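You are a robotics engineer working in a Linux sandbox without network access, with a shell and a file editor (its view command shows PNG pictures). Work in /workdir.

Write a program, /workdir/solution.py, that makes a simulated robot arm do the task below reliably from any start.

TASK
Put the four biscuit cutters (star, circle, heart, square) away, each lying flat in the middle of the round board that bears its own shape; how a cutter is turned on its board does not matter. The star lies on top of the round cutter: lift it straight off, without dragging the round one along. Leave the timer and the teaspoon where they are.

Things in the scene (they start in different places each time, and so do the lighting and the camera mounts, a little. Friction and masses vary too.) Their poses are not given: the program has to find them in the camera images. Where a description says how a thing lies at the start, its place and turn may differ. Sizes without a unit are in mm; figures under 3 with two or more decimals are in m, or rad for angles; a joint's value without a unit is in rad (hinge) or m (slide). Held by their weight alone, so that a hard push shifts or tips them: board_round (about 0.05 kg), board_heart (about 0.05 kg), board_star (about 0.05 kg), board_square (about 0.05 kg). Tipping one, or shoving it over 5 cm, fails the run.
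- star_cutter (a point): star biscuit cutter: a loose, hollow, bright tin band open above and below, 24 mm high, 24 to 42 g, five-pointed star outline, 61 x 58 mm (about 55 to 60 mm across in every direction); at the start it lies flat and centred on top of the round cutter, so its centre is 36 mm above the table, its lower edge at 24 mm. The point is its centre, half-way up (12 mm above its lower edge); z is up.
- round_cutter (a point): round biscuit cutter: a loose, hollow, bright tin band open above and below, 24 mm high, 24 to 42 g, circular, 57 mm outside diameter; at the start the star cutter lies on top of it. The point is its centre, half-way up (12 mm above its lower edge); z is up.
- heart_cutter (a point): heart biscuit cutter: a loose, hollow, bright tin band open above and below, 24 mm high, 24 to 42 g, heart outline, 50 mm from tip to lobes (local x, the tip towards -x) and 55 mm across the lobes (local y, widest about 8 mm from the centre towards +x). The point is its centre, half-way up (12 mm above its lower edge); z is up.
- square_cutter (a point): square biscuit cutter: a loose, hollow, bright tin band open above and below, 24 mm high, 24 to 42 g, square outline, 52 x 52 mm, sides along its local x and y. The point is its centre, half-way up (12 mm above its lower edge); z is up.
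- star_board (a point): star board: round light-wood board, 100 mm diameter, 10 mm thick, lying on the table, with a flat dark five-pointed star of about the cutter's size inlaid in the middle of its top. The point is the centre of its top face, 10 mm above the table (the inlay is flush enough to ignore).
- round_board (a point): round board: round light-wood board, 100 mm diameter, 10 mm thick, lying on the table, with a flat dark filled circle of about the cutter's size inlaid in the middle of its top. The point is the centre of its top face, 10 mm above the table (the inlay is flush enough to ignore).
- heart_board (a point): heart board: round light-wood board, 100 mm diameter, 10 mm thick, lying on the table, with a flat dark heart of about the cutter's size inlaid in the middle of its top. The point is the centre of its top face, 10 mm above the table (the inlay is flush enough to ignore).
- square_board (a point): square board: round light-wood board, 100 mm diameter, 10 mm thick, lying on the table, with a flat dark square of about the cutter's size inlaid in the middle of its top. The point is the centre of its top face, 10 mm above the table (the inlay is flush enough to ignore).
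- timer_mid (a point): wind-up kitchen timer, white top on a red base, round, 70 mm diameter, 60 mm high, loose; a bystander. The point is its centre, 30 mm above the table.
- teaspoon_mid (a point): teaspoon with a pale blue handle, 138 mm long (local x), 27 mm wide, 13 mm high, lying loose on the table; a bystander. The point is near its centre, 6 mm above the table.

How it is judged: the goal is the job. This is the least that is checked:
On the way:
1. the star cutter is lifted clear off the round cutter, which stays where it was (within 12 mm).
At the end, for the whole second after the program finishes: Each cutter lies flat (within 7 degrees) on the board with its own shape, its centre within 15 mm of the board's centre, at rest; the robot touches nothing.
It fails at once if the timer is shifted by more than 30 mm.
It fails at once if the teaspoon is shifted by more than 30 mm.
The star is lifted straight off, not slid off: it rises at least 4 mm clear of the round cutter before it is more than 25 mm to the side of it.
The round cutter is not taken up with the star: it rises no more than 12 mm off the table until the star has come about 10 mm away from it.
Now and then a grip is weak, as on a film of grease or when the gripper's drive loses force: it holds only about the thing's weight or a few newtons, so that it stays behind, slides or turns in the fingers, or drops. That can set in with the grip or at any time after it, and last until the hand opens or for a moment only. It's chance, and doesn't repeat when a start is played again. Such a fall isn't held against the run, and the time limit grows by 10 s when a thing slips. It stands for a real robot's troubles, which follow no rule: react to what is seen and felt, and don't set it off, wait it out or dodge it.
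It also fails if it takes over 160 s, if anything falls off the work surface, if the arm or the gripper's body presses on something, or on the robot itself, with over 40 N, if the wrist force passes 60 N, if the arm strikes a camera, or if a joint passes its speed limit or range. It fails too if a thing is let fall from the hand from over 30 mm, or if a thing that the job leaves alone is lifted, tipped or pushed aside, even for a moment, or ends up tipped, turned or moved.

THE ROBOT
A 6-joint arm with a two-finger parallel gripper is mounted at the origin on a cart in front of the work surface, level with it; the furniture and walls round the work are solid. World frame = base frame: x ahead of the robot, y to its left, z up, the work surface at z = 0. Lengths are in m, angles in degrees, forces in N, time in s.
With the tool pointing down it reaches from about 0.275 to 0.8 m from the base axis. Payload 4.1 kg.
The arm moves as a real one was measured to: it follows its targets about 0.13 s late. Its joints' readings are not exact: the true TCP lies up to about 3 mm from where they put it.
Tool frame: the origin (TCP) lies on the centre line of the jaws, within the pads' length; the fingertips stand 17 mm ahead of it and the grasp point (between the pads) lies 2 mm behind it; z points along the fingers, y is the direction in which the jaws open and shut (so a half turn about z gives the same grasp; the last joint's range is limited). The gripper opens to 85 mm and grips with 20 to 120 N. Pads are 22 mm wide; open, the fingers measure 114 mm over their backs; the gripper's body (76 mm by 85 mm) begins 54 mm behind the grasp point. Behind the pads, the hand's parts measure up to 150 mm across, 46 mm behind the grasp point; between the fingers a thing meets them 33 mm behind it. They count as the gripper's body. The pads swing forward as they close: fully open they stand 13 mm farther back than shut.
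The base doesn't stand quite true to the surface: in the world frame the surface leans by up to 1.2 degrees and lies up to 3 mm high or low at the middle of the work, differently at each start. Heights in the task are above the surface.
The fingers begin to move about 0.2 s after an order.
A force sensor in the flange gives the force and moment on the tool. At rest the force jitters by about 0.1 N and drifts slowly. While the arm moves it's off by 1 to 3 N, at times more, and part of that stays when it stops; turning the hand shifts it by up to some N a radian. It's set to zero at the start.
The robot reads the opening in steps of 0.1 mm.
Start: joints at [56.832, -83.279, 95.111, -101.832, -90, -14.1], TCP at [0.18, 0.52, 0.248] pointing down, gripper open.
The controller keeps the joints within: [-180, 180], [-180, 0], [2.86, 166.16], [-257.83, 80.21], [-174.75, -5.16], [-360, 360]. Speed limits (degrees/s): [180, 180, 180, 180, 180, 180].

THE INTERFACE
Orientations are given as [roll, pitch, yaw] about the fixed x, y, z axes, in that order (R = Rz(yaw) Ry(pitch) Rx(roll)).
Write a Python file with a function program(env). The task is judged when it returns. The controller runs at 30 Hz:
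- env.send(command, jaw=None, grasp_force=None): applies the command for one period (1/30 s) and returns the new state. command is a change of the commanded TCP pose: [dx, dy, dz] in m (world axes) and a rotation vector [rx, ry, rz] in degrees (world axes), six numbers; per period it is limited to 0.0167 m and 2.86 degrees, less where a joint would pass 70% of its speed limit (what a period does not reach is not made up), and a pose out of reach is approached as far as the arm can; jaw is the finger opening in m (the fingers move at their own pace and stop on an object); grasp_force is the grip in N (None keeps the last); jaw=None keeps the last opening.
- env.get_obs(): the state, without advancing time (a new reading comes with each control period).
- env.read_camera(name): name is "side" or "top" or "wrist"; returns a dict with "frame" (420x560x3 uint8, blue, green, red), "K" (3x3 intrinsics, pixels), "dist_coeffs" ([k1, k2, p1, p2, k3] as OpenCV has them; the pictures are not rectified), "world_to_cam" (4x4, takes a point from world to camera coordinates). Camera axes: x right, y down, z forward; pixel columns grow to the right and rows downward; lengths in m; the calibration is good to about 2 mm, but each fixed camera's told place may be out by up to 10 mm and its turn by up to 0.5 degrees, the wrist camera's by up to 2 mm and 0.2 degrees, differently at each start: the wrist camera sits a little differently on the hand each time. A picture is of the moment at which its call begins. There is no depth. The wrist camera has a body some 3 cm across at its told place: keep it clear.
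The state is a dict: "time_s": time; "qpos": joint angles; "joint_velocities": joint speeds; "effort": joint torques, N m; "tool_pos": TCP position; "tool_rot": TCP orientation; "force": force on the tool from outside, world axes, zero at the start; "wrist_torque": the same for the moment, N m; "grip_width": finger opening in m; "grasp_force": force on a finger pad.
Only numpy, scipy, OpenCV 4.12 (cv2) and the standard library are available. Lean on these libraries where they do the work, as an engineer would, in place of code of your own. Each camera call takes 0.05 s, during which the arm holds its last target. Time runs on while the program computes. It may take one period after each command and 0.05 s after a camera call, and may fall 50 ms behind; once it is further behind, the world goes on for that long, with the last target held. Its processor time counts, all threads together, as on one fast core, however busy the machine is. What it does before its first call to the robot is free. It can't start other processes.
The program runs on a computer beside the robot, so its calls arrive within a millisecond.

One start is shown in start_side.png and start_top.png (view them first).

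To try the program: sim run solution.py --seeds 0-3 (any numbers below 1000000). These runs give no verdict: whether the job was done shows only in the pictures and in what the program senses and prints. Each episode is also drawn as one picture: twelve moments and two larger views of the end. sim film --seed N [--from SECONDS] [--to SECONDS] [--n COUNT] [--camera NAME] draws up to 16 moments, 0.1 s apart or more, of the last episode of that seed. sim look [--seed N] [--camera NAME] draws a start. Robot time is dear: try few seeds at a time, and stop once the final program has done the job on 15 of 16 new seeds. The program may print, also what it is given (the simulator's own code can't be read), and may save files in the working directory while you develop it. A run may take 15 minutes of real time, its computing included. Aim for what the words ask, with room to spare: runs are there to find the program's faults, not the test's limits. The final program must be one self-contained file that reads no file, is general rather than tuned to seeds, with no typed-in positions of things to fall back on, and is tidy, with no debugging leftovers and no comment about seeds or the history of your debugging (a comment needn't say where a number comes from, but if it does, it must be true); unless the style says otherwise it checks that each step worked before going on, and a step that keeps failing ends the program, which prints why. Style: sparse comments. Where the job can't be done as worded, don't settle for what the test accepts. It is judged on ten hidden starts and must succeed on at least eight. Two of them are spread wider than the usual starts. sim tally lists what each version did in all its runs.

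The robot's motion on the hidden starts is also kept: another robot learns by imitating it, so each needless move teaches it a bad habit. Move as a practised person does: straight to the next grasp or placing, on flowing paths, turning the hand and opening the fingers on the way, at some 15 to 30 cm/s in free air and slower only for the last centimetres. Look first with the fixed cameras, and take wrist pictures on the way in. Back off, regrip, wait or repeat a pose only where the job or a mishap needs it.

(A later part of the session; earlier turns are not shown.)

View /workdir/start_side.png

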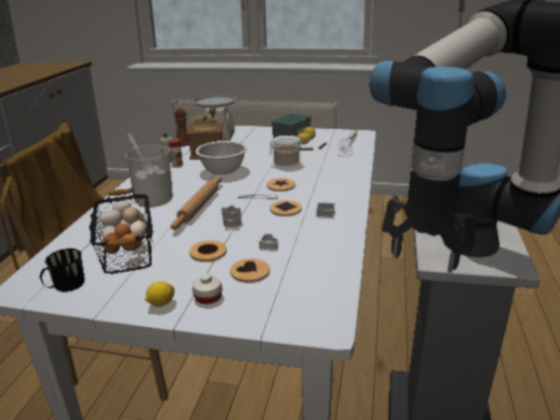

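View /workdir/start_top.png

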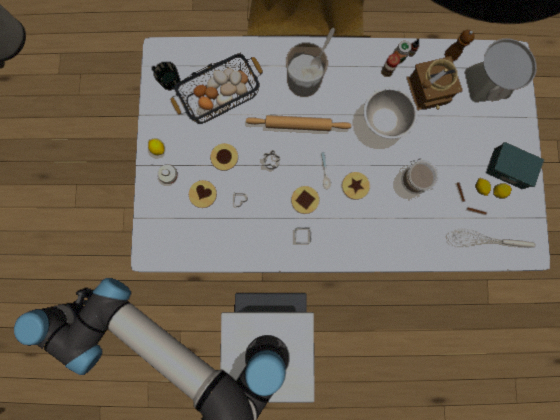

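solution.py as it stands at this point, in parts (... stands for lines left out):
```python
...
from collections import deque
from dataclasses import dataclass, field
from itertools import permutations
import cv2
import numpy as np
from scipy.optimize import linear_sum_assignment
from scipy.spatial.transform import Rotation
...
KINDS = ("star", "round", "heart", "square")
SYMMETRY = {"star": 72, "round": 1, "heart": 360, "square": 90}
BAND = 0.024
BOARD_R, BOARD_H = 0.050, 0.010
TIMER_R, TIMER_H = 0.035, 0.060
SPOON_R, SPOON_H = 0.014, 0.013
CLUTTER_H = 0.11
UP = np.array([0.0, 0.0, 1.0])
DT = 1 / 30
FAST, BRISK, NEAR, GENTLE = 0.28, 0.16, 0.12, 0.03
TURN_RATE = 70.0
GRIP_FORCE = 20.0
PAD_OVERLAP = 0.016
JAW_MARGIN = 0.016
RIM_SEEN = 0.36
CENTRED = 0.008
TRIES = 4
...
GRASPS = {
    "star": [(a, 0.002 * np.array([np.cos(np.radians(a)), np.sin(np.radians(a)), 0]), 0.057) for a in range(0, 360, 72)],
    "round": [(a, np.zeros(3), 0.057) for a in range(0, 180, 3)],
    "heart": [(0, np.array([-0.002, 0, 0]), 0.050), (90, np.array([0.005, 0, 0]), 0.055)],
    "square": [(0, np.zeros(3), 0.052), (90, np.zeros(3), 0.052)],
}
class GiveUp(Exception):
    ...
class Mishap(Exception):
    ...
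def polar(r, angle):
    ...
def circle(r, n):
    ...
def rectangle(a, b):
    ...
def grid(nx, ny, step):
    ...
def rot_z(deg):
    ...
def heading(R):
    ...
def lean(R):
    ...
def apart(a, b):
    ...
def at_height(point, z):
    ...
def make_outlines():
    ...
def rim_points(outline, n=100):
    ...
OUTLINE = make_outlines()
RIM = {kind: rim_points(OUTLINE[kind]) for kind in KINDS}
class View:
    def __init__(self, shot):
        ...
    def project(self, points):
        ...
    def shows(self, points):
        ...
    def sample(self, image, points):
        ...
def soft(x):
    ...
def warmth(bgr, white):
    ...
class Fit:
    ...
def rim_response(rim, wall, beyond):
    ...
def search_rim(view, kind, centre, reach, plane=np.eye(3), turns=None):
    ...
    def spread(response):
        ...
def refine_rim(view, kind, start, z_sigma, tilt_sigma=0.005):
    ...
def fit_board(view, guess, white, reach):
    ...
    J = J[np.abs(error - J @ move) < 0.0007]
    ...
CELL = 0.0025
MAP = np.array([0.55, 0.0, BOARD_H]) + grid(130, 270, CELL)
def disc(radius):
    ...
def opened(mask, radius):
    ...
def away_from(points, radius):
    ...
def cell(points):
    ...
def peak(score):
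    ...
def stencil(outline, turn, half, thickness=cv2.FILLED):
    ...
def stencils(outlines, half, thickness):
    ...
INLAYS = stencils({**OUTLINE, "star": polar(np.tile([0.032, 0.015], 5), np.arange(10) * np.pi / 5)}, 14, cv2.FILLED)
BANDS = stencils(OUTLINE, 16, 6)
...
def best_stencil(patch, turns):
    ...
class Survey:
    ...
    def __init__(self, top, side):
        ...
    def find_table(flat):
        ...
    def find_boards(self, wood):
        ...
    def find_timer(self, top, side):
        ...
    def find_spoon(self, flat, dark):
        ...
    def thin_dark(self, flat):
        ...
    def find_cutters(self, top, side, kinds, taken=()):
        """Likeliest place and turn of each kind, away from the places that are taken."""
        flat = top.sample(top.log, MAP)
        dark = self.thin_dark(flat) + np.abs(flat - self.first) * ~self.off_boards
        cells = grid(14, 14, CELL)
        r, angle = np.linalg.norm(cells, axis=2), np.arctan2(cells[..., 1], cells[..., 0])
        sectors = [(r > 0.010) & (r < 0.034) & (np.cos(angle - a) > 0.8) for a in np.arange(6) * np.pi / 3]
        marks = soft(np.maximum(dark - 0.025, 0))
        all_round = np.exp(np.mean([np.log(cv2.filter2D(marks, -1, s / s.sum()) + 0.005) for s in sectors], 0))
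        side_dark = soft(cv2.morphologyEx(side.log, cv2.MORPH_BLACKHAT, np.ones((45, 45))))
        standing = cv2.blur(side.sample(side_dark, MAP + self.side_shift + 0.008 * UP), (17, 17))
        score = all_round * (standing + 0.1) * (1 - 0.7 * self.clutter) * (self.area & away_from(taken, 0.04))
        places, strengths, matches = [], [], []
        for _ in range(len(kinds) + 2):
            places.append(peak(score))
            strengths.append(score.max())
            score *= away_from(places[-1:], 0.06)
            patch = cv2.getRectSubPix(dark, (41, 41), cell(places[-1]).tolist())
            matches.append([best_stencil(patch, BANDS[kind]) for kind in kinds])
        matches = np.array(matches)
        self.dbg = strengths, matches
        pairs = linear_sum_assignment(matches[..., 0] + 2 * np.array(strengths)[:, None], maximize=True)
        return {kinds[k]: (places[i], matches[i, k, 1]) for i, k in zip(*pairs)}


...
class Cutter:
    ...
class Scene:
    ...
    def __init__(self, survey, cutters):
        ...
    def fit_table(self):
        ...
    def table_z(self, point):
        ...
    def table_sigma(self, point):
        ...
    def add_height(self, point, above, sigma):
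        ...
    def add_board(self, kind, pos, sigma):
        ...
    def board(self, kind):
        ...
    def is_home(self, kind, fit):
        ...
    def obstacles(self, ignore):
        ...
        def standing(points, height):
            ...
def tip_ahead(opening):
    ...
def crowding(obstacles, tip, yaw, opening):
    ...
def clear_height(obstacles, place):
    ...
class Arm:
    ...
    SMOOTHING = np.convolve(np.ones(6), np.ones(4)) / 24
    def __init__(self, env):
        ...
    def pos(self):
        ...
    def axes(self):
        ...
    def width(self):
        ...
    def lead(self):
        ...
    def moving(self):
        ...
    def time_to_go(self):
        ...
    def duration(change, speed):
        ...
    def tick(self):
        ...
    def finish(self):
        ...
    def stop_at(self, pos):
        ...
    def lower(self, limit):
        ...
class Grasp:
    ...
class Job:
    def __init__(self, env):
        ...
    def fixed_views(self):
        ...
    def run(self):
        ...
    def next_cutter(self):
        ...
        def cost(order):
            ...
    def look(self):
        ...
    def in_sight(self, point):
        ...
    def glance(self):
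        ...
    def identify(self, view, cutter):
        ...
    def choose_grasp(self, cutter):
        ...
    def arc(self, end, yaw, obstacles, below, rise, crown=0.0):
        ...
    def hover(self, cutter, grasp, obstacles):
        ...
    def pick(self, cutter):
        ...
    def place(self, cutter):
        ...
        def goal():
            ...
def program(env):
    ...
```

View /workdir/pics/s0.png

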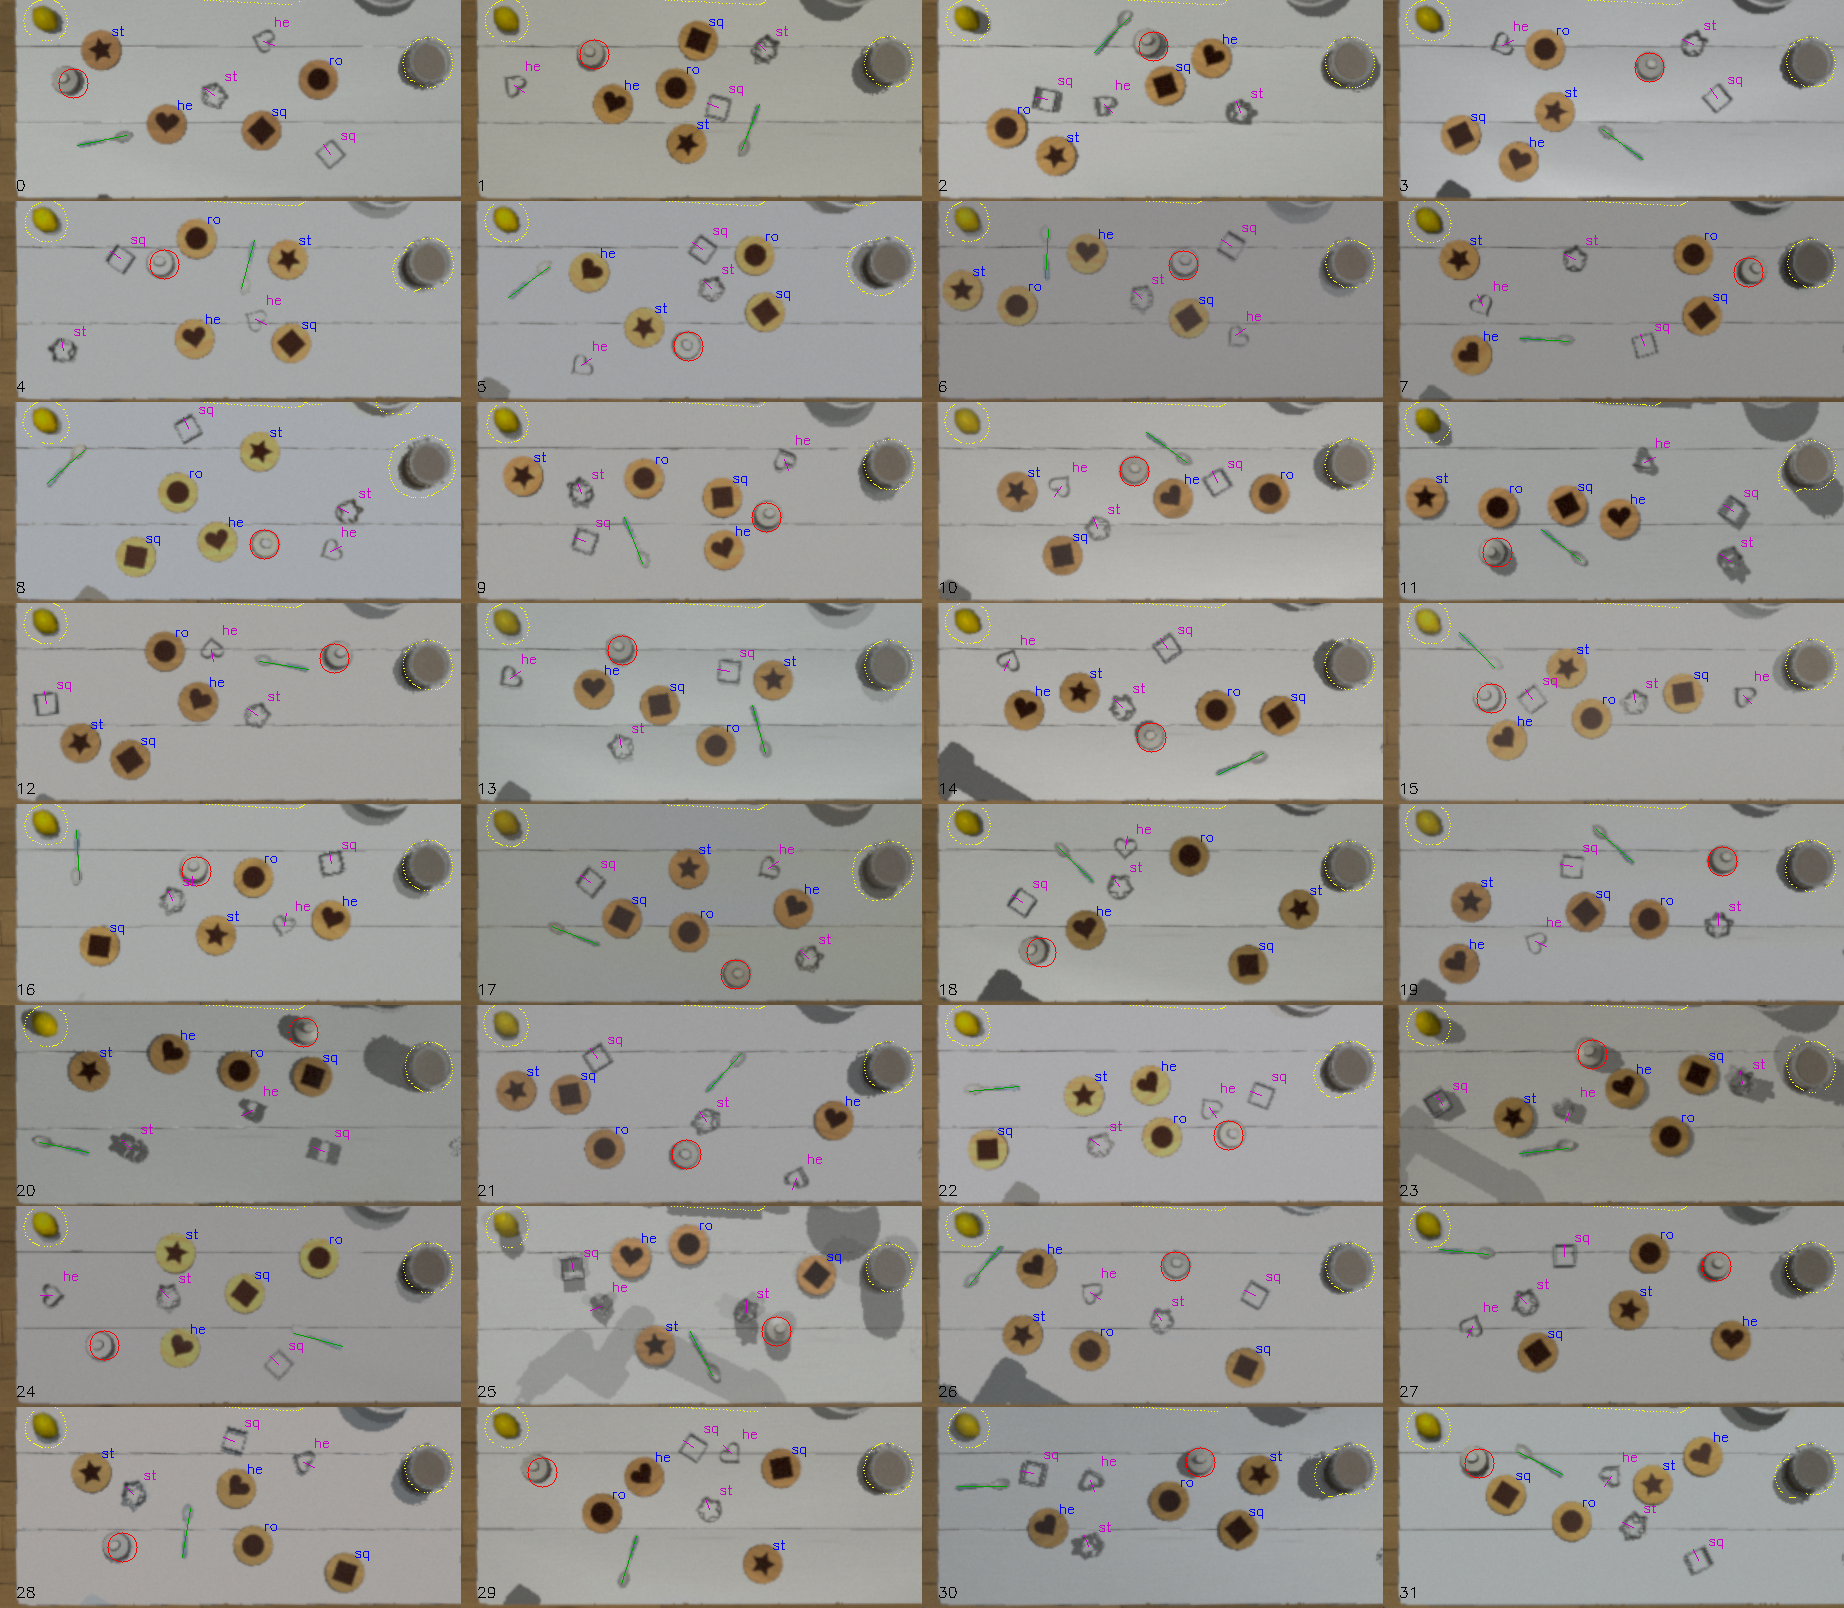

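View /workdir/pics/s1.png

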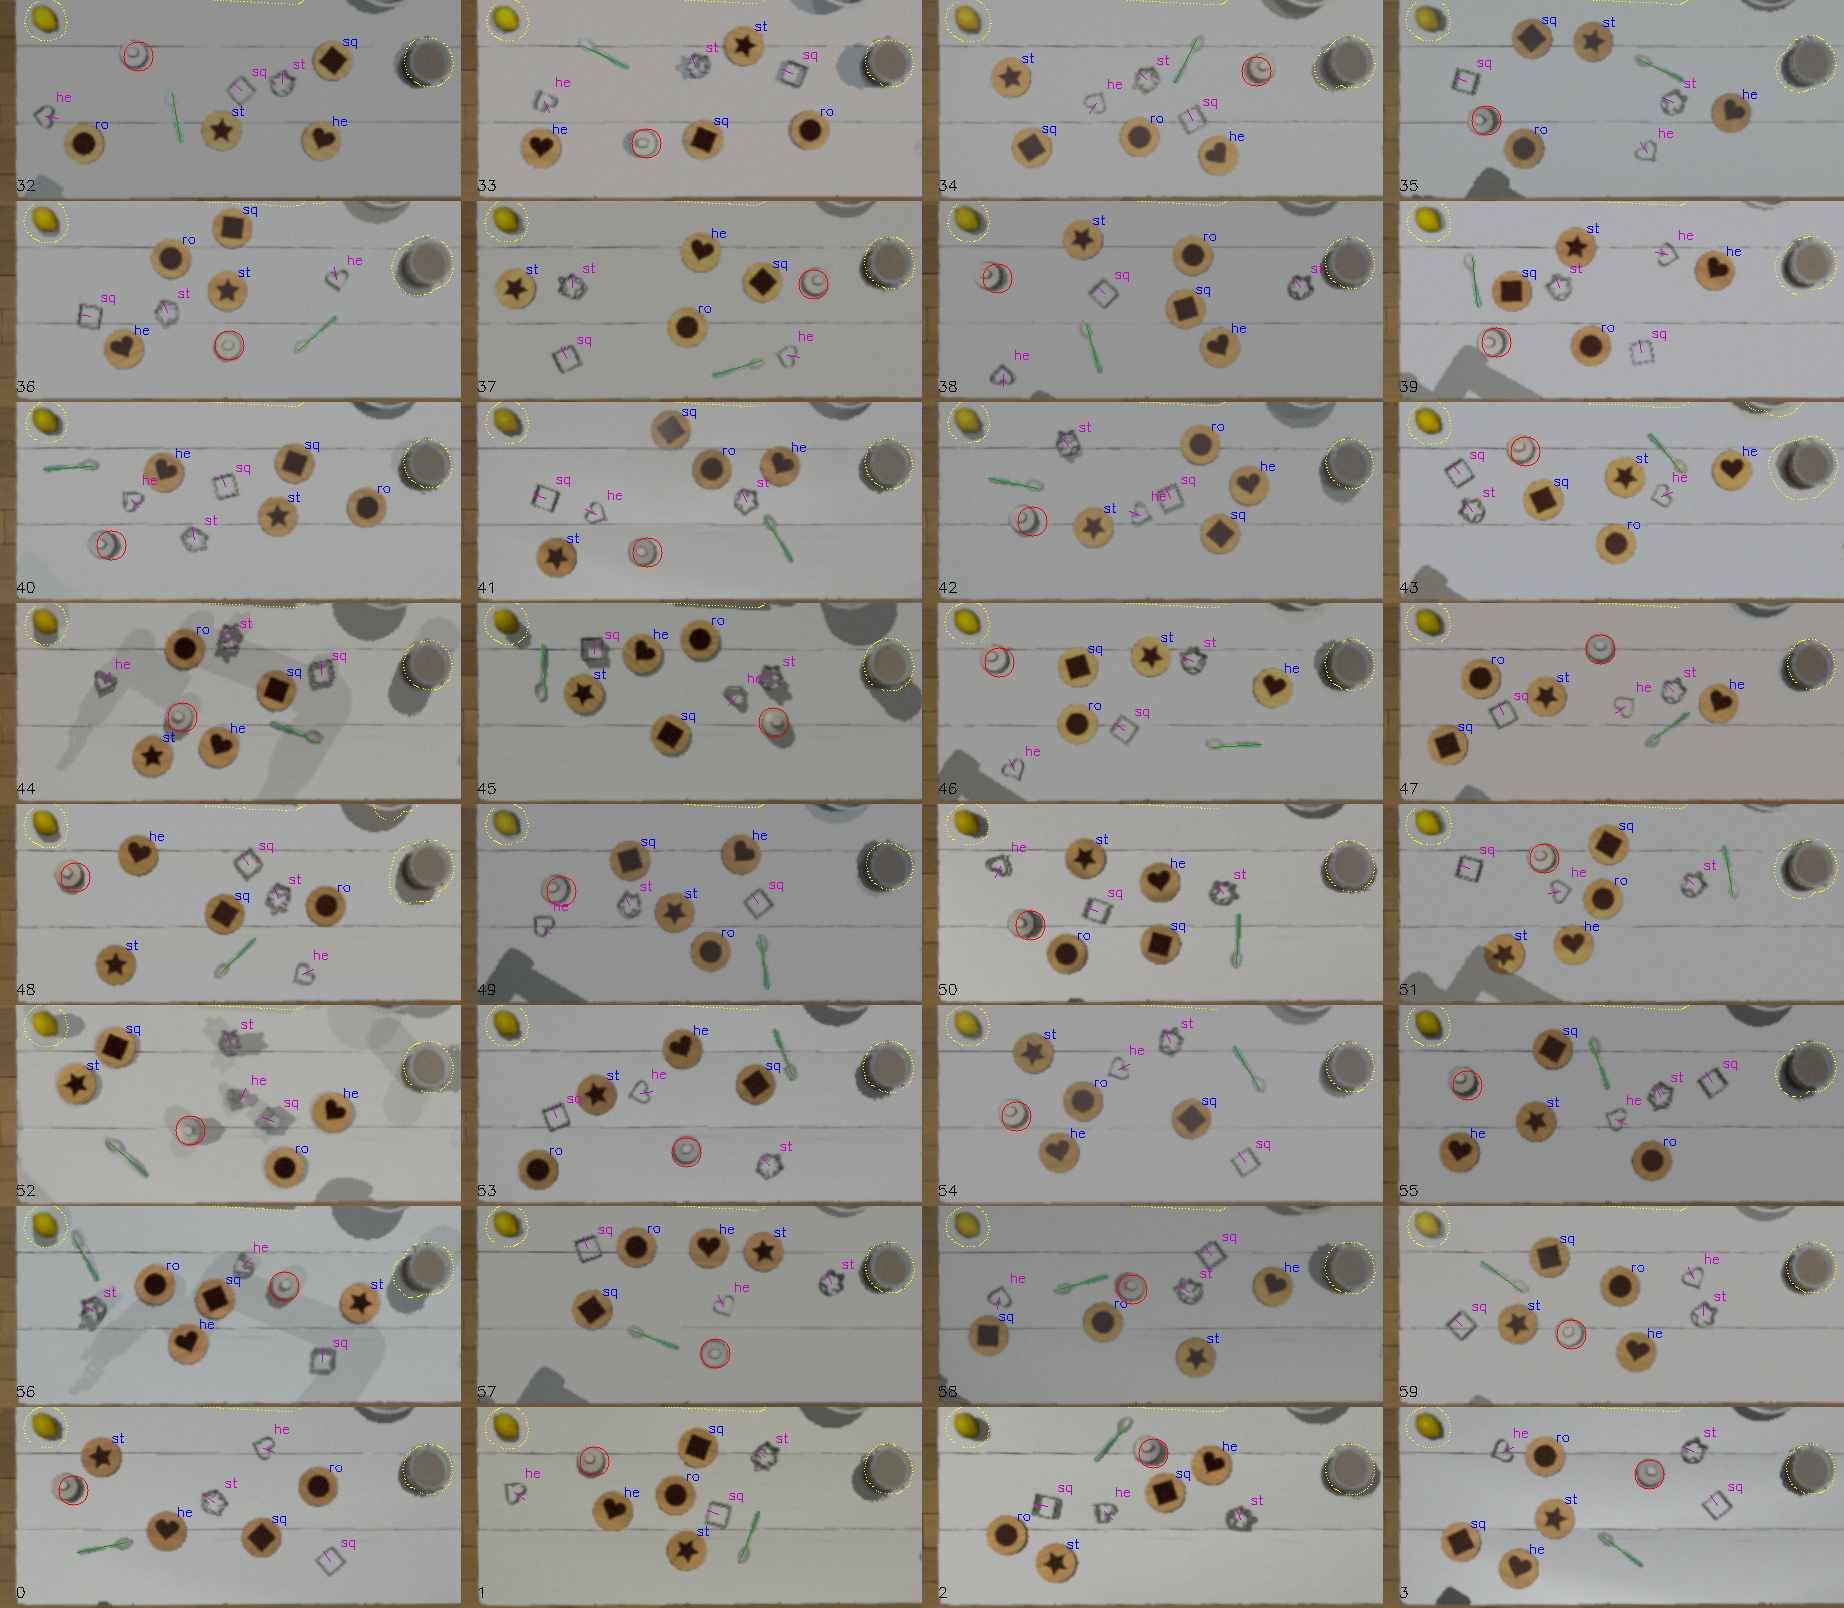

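```bash
cd /workdir; sed -i 's/matches\[..., 0\] + 2 \* np.array/matches[..., 0] + np.array/' solution.py; cat solution.py harness.py > dev.py; sim run dev.py --seeds 0
```

```text
seed 0: ran (21.69 s, 0.44 s of it while the program computed)
  peaks (forces smoothed over 0.04 s; joint_speed as a share of its limit): {'wrist_N': 5.59, 'joint_speed': 0.45}
  printed:
    2.45 board heart [471.4, 103.5, 13.9] 0.0019
    3.10 board heart [471.4, 103.2, 14.3] 0.0012
    3.10 identify star 0.5053 0.3373 [541.9, -11.0, 50.8] 54.2974 0.0508 0.0515
    3.18 identify heart 0.4642 0.2562 [536.9, -3.0, 26.6] -44.3088 0.0268 0.0239
    3.22 identify square 0.4439 0.2213 [545.7, -11.0, 27.0] 4.3747 0.0268 0.033
    3.28 board heart [471.0, 103.1, 13.7] 0.0011
    3.28 identify star 0.5768 0.3916 [541.9, -11.1, 50.7] 54.6694 0.0509 0.0502
    3.37 identify heart 0.5087 0.2637 [541.0, -10.6, 27.0] 112.2216 0.0269 0.0289
    3.40 identify square 0.4401 0.2168 [539.8, -12.2, 26.8] 73.9392 0.0269 0.025
    3.43 board heart [470.5, 102.9, 12.4] 0.0012
    3.43 second star 0.3915 [542.1, -11.1, 50.8] 55.2089 0.0515 0.0026
    3.43 grasp [544.0, -11.7, 47.3] 73.2089 0.0
    4.55 closed 0.0564 19.5565 [-1009.9, 438.0, 3941.7]
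    5.75 board star [656.3, 267.0, 15.4] 0.0009
    6.13 board star [657.0, 267.1, 15.6] 0.001
    6.13 held star 0.8034 0.6293 [2.3, -2.0, -1.7] [0.0, -2.2, -3.3] 0.7592
    7.15 touch True [0.1, -0.0, 0.6] [656.9, 267.1, 15.6] 0.0053
    7.58 board star [657.1, 266.7, 15.3] 0.0007
    7.58 after star 0.6825 [0.3, -0.0, 25.0] 0.2513
    8.93 board heart [471.5, 103.0, 12.6] 0.0011
    8.93 identify round 0.4726 0.2486 [542.7, -12.4, 26.7] 0.1682 0.0267 0.025
    9.05 identify round 0.5894 0.3152 [544.2, -11.8, 26.7] -0.1031 0.0267 0.0319
    9.17 identify round 0.653 0.3861 [545.5, -12.3, 27.2] -0.0009 0.0267 0.0293
    9.25 second round 0.3827 [544.5, -12.5, 27.7] -0.4085 0.0291 0.0025
    9.25 grasp [544.5, -12.5, 24.2] 92.5915 0.0
    10.33 closed 0.0558 20.7327 [-3213.3, 328.6, 3782.2]
    11.77 held round 0.8331 0.6338 [-0.2, 0.9, -1.4] [0.1, -0.2, -3.2] 2.9353
    12.95 touch True [0.1, -0.1, -1.4] [580.3, -278.8, 10.4] 0.0004
    13.38 board round [586.5, -277.1, 8.6] 0.0009
    13.38 after round 0.633 [-6.4, -1.3, 24.0] 1.0255
    14.37 identify heart 0.4218 0.2303 [398.7, -299.8, 22.1] -95.6576 0.0221 0.0287
    14.45 identify square 0.5191 0.3569 [398.4, -311.3, 21.9] 41.7333 0.0221 0.0202
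    14.52 identify heart 0.4423 0.2366 [397.4, -300.9, 22.2] -90.9262 0.0221 0.0324
    14.60 identify square 0.5378 0.3004 [396.4, -309.7, 21.6] 42.0796 0.0221 0.0142
    14.67 identify heart 0.4161 0.2138 [396.9, -301.2, 22.1] -91.8363 0.0221 0.0318
    14.75 identify square 0.5621 0.2979 [400.3, -307.9, 22.1] 46.0604 0.0221 0.0267
    14.82 identify heart 0.4327 0.2466 [394.3, -303.5, 22.2] 85.5319 0.0221 0.0242
    14.90 identify square 0.5762 0.285 [400.3, -307.8, 22.1] 46.4267 0.0221 0.0255
    14.97 identify heart 0.4636 0.2114 [409.9, -305.8, 22.3] -176.9661 0.0221 0.0266
    15.05 identify square 0.6019 0.3452 [400.9, -307.5, 22.4] 46.4379 0.0221 0.028
    15.12 identify heart 0.4745 0.2115 [410.3, -305.7, 22.3] -177.153 0.0221 0.0276
    15.20 identify square 0.6117 0.3224 [400.5, -307.1, 22.0] 45.1268 0.0221 0.0286
    15.27 identify heart 0.4672 0.2244 [434.6, -301.8, 22.0] 57.2201 0.0221 0.0187
    15.35 identify square 0.5989 0.3501 [401.1, -307.4, 22.6] 46.5774 0.0221 0.0282
    square cutter: not where it was expected
    15.42 identify heart 0.4689 0.2883 [399.7, -295.3, 22.2] -92.2187 0.0221 0.0233
    15.50 identify square 0.5981 0.3543 [401.2, -307.6, 22.7] 46.4631 0.0221 0.028
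    15.57 identify heart 0.4704 0.2201 [415.3, -303.2, 22.3] 79.2433 0.0221 0.0296
    15.65 identify square 0.5994 0.3497 [401.1, -307.4, 22.5] 46.4871 0.0221 0.0281
    15.72 identify heart 0.4691 0.3108 [399.6, -295.5, 22.2] -92.2977 0.0221 0.0238
    15.80 identify square 0.6031 0.3364 [400.9, -307.6, 22.6] 46.3108 0.0221 0.0286
    15.87 identify heart 0.4521 0.2873 [399.4, -295.7, 22.2] -92.6164 0.0221 0.0236
    15.95 identify square 0.5936 0.2969 [400.2, -308.1, 22.6] 46.643 0.0221 0.0304
    16.02 identify heart 0.4465 0.2733 [399.2, -295.7, 22.2] -92.9835 0.0221 0.0235
    16.10 identify square 0.5885 0.285 [399.9, -308.3, 22.4] 46.8843 0.0221 0.0302
    16.17 identify heart 0.454 0.2779 [399.0, -295.6, 22.2] -94.3716 0.0221 0.0235
    16.25 identify square 0.5832 0.282 [399.7, -308.6, 22.3] 46.8667 0.0221 0.03
    16.32 identify heart 0.4437 0.2332 [399.3, -295.9, 22.2] -91.253 0.0221 0.0241
    16.40 identify square 0.5785 0.3044 [398.2, -307.1, 22.5] 41.2475 0.0221 0.032
    16.47 identify heart 0.458 0.2767 [399.2, -295.5, 22.2] -92.6531 0.0221 0.023
    16.55 identify square 0.5898 0.3102 [400.2, -307.8, 22.7] 46.1619 0.0221 0.0296
    16.62 identify heart 0.4673 0.2995 [399.4, -295.5, 22.2] -92.3911 0.0221 0.0228
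    16.70 identify square 0.5971 0.338 [400.6, -307.7, 22.6] 45.9479 0.0221 0.0286
    16.77 identify heart 0.4569 0.2177 [408.9, -305.4, 22.2] 179.7186 0.0221 0.0299
    16.85 identify square 0.6083 0.3462 [400.8, -307.4, 22.6] 46.3628 0.0221 0.0287
    16.92 identify heart 0.4701 0.2154 [413.6, -302.0, 22.3] 77.3233 0.0221 0.0288
    17.00 identify square 0.5959 0.3519 [401.1, -307.6, 22.6] 46.2668 0.0221 0.028
    square cutter: not where it was expected
    17.07 identify heart 0.4691 0.2142 [413.4, -302.0, 22.1] 77.2229 0.0221 0.032
    17.15 identify square 0.6015 0.3521 [401.1, -307.4, 22.5] 46.4369 0.0221 0.0279
    17.22 identify heart 0.463 0.2118 [409.3, -305.1, 22.3] -178.5974 0.0221 0.0303
    17.30 identify square 0.6006 0.3465 [401.1, -307.4, 22.6] 46.5355 0.0221 0.0283
    17.37 identify heart 0.4675 0.289 [399.8, -295.6, 22.2] -91.8156 0.0221 0.0234
    17.45 identify square 0.6037 0.3405 [400.8, -307.4, 22.4] 46.0298 0.0221 0.0283
    17.52 identify heart 0.4522 0.2724 [399.4, -295.7, 22.3] -93.2653 0.0221 0.024
    17.60 identify square 0.5927 0.2975 [400.2, -308.0, 22.6] 46.6665 0.0221 0.0303
    17.67 identify heart 0.4433 0.2646 [399.1, -295.8, 22.2] -92.8324 0.0221 0.0235
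    17.75 identify square 0.5894 0.2851 [400.0, -308.3, 22.4] 46.9832 0.0221 0.0297
    17.82 identify heart 0.4532 0.284 [399.0, -295.6, 22.3] -94.3148 0.0221 0.0247
    17.90 identify square 0.583 0.2735 [399.8, -308.6, 22.3] 47.0546 0.0221 0.03
    17.97 identify heart 0.4477 0.2518 [399.3, -295.7, 22.2] -91.8779 0.0221 0.0246
    18.05 identify square 0.5824 0.3163 [400.4, -307.4, 22.3] 45.8081 0.0221 0.0298
    18.12 identify heart 0.4488 0.278 [399.2, -295.5, 22.2] -92.7557 0.0221 0.0234
    18.20 identify square 0.5895 0.301 [400.1, -308.1, 22.7] 46.6742 0.0221 0.0292
    18.27 identify heart 0.4658 0.2863 [399.4, -295.5, 22.2] -92.5529 0.0221 0.0231
    18.35 identify square 0.596 0.3345 [400.6, -307.8, 22.7] 45.8365 0.0221 0.0288
    18.42 identify heart 0.464 0.295 [399.6, -295.5, 22.2] -92.4319 0.0221 0.0231
    18.50 identify square 0.6057 0.3432 [400.7, -307.5, 22.6] 46.3274 0.0221 0.0285
    18.57 identify heart 0.463 0.2873 [399.8, -295.4, 22.2] -91.9393 0.0221 0.0227
    18.65 identify square 0.5982 0.3518 [401.1, -307.6, 22.6] 46.2891 0.0221 0.0284
    square cutter: not where it was expected
    18.72 identify heart 0.4657 0.2078 [413.7, -302.1, 22.3] 77.6484 0.0221 0.0319
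    18.80 identify square 0.6015 0.3542 [401.2, -307.4, 22.5] 46.5285 0.0221 0.0283
    18.87 identify heart 0.4625 0.2208 [416.4, -304.0, 22.3] 80.8386 0.0221 0.0244
    18.95 identify square 0.6006 0.3462 [401.0, -307.4, 22.4] 46.1742 0.0221 0.0277
    19.02 identify heart 0.4674 0.2988 [399.6, -295.5, 22.2] -92.5252 0.0221 0.0231
    19.10 identify square 0.6024 0.3448 [400.8, -307.6, 22.7] 46.3893 0.0221 0.0288
    19.17 identify heart 0.4563 0.2878 [399.4, -295.7, 22.2] -93.1868 0.0221 0.0231
    19.25 identify square 0.5877 0.3018 [400.1, -308.1, 22.6] 46.3808 0.0221 0.0306
    19.32 identify heart 0.4487 0.2703 [399.1, -295.7, 22.2] -92.881 0.0221 0.024
    19.40 identify square 0.5919 0.283 [399.9, -308.4, 22.3] 47.0732 0.0221 0.0302
    19.47 identify heart 0.4497 0.279 [399.0, -295.6, 22.2] -94.3412 0.0221 0.024
    19.55 identify square 0.5877 0.2854 [399.8, -308.5, 22.3] 46.9955 0.0221 0.0305
    19.62 identify heart 0.4447 0.2729 [399.3, -295.7, 22.2] -92.1776 0.0221 0.0243
    19.70 identify square 0.5817 0.2979 [398.2, -307.2, 22.5] 41.3226 0.0221 0.032
    19.77 identify heart 0.4531 0.2765 [399.2, -295.5, 22.2] -92.7134 0.0221 0.0243
    19.85 identify square 0.5912 0.297 [400.1, -308.1, 22.6] 46.6093 0.0221 0.0297
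    19.92 identify heart 0.47 0.282 [399.5, -295.5, 22.1] -92.2674 0.0221 0.0226
    20.00 identify square 0.5978 0.3358 [400.6, -307.8, 22.6] 45.879 0.0221 0.0291
    20.07 identify heart 0.4605 0.1909 [433.4, -302.7, 22.2] 56.0575 0.0221 0.0214
    20.15 identify square 0.6087 0.3411 [400.8, -307.4, 22.6] 46.189 0.0221 0.0283
    20.22 identify heart 0.461 0.29 [399.7, -295.4, 22.2] -92.0031 0.0221 0.0231
    20.30 identify square 0.5978 0.3458 [401.2, -307.6, 22.7] 46.2823 0.0221 0.0283
    square cutter: not where it was expected
    Stopped: the square cutter failed 4 times
    log 0
seed 0 drawn, picture: /workdir/pics/film_5_0.png
1 run
```

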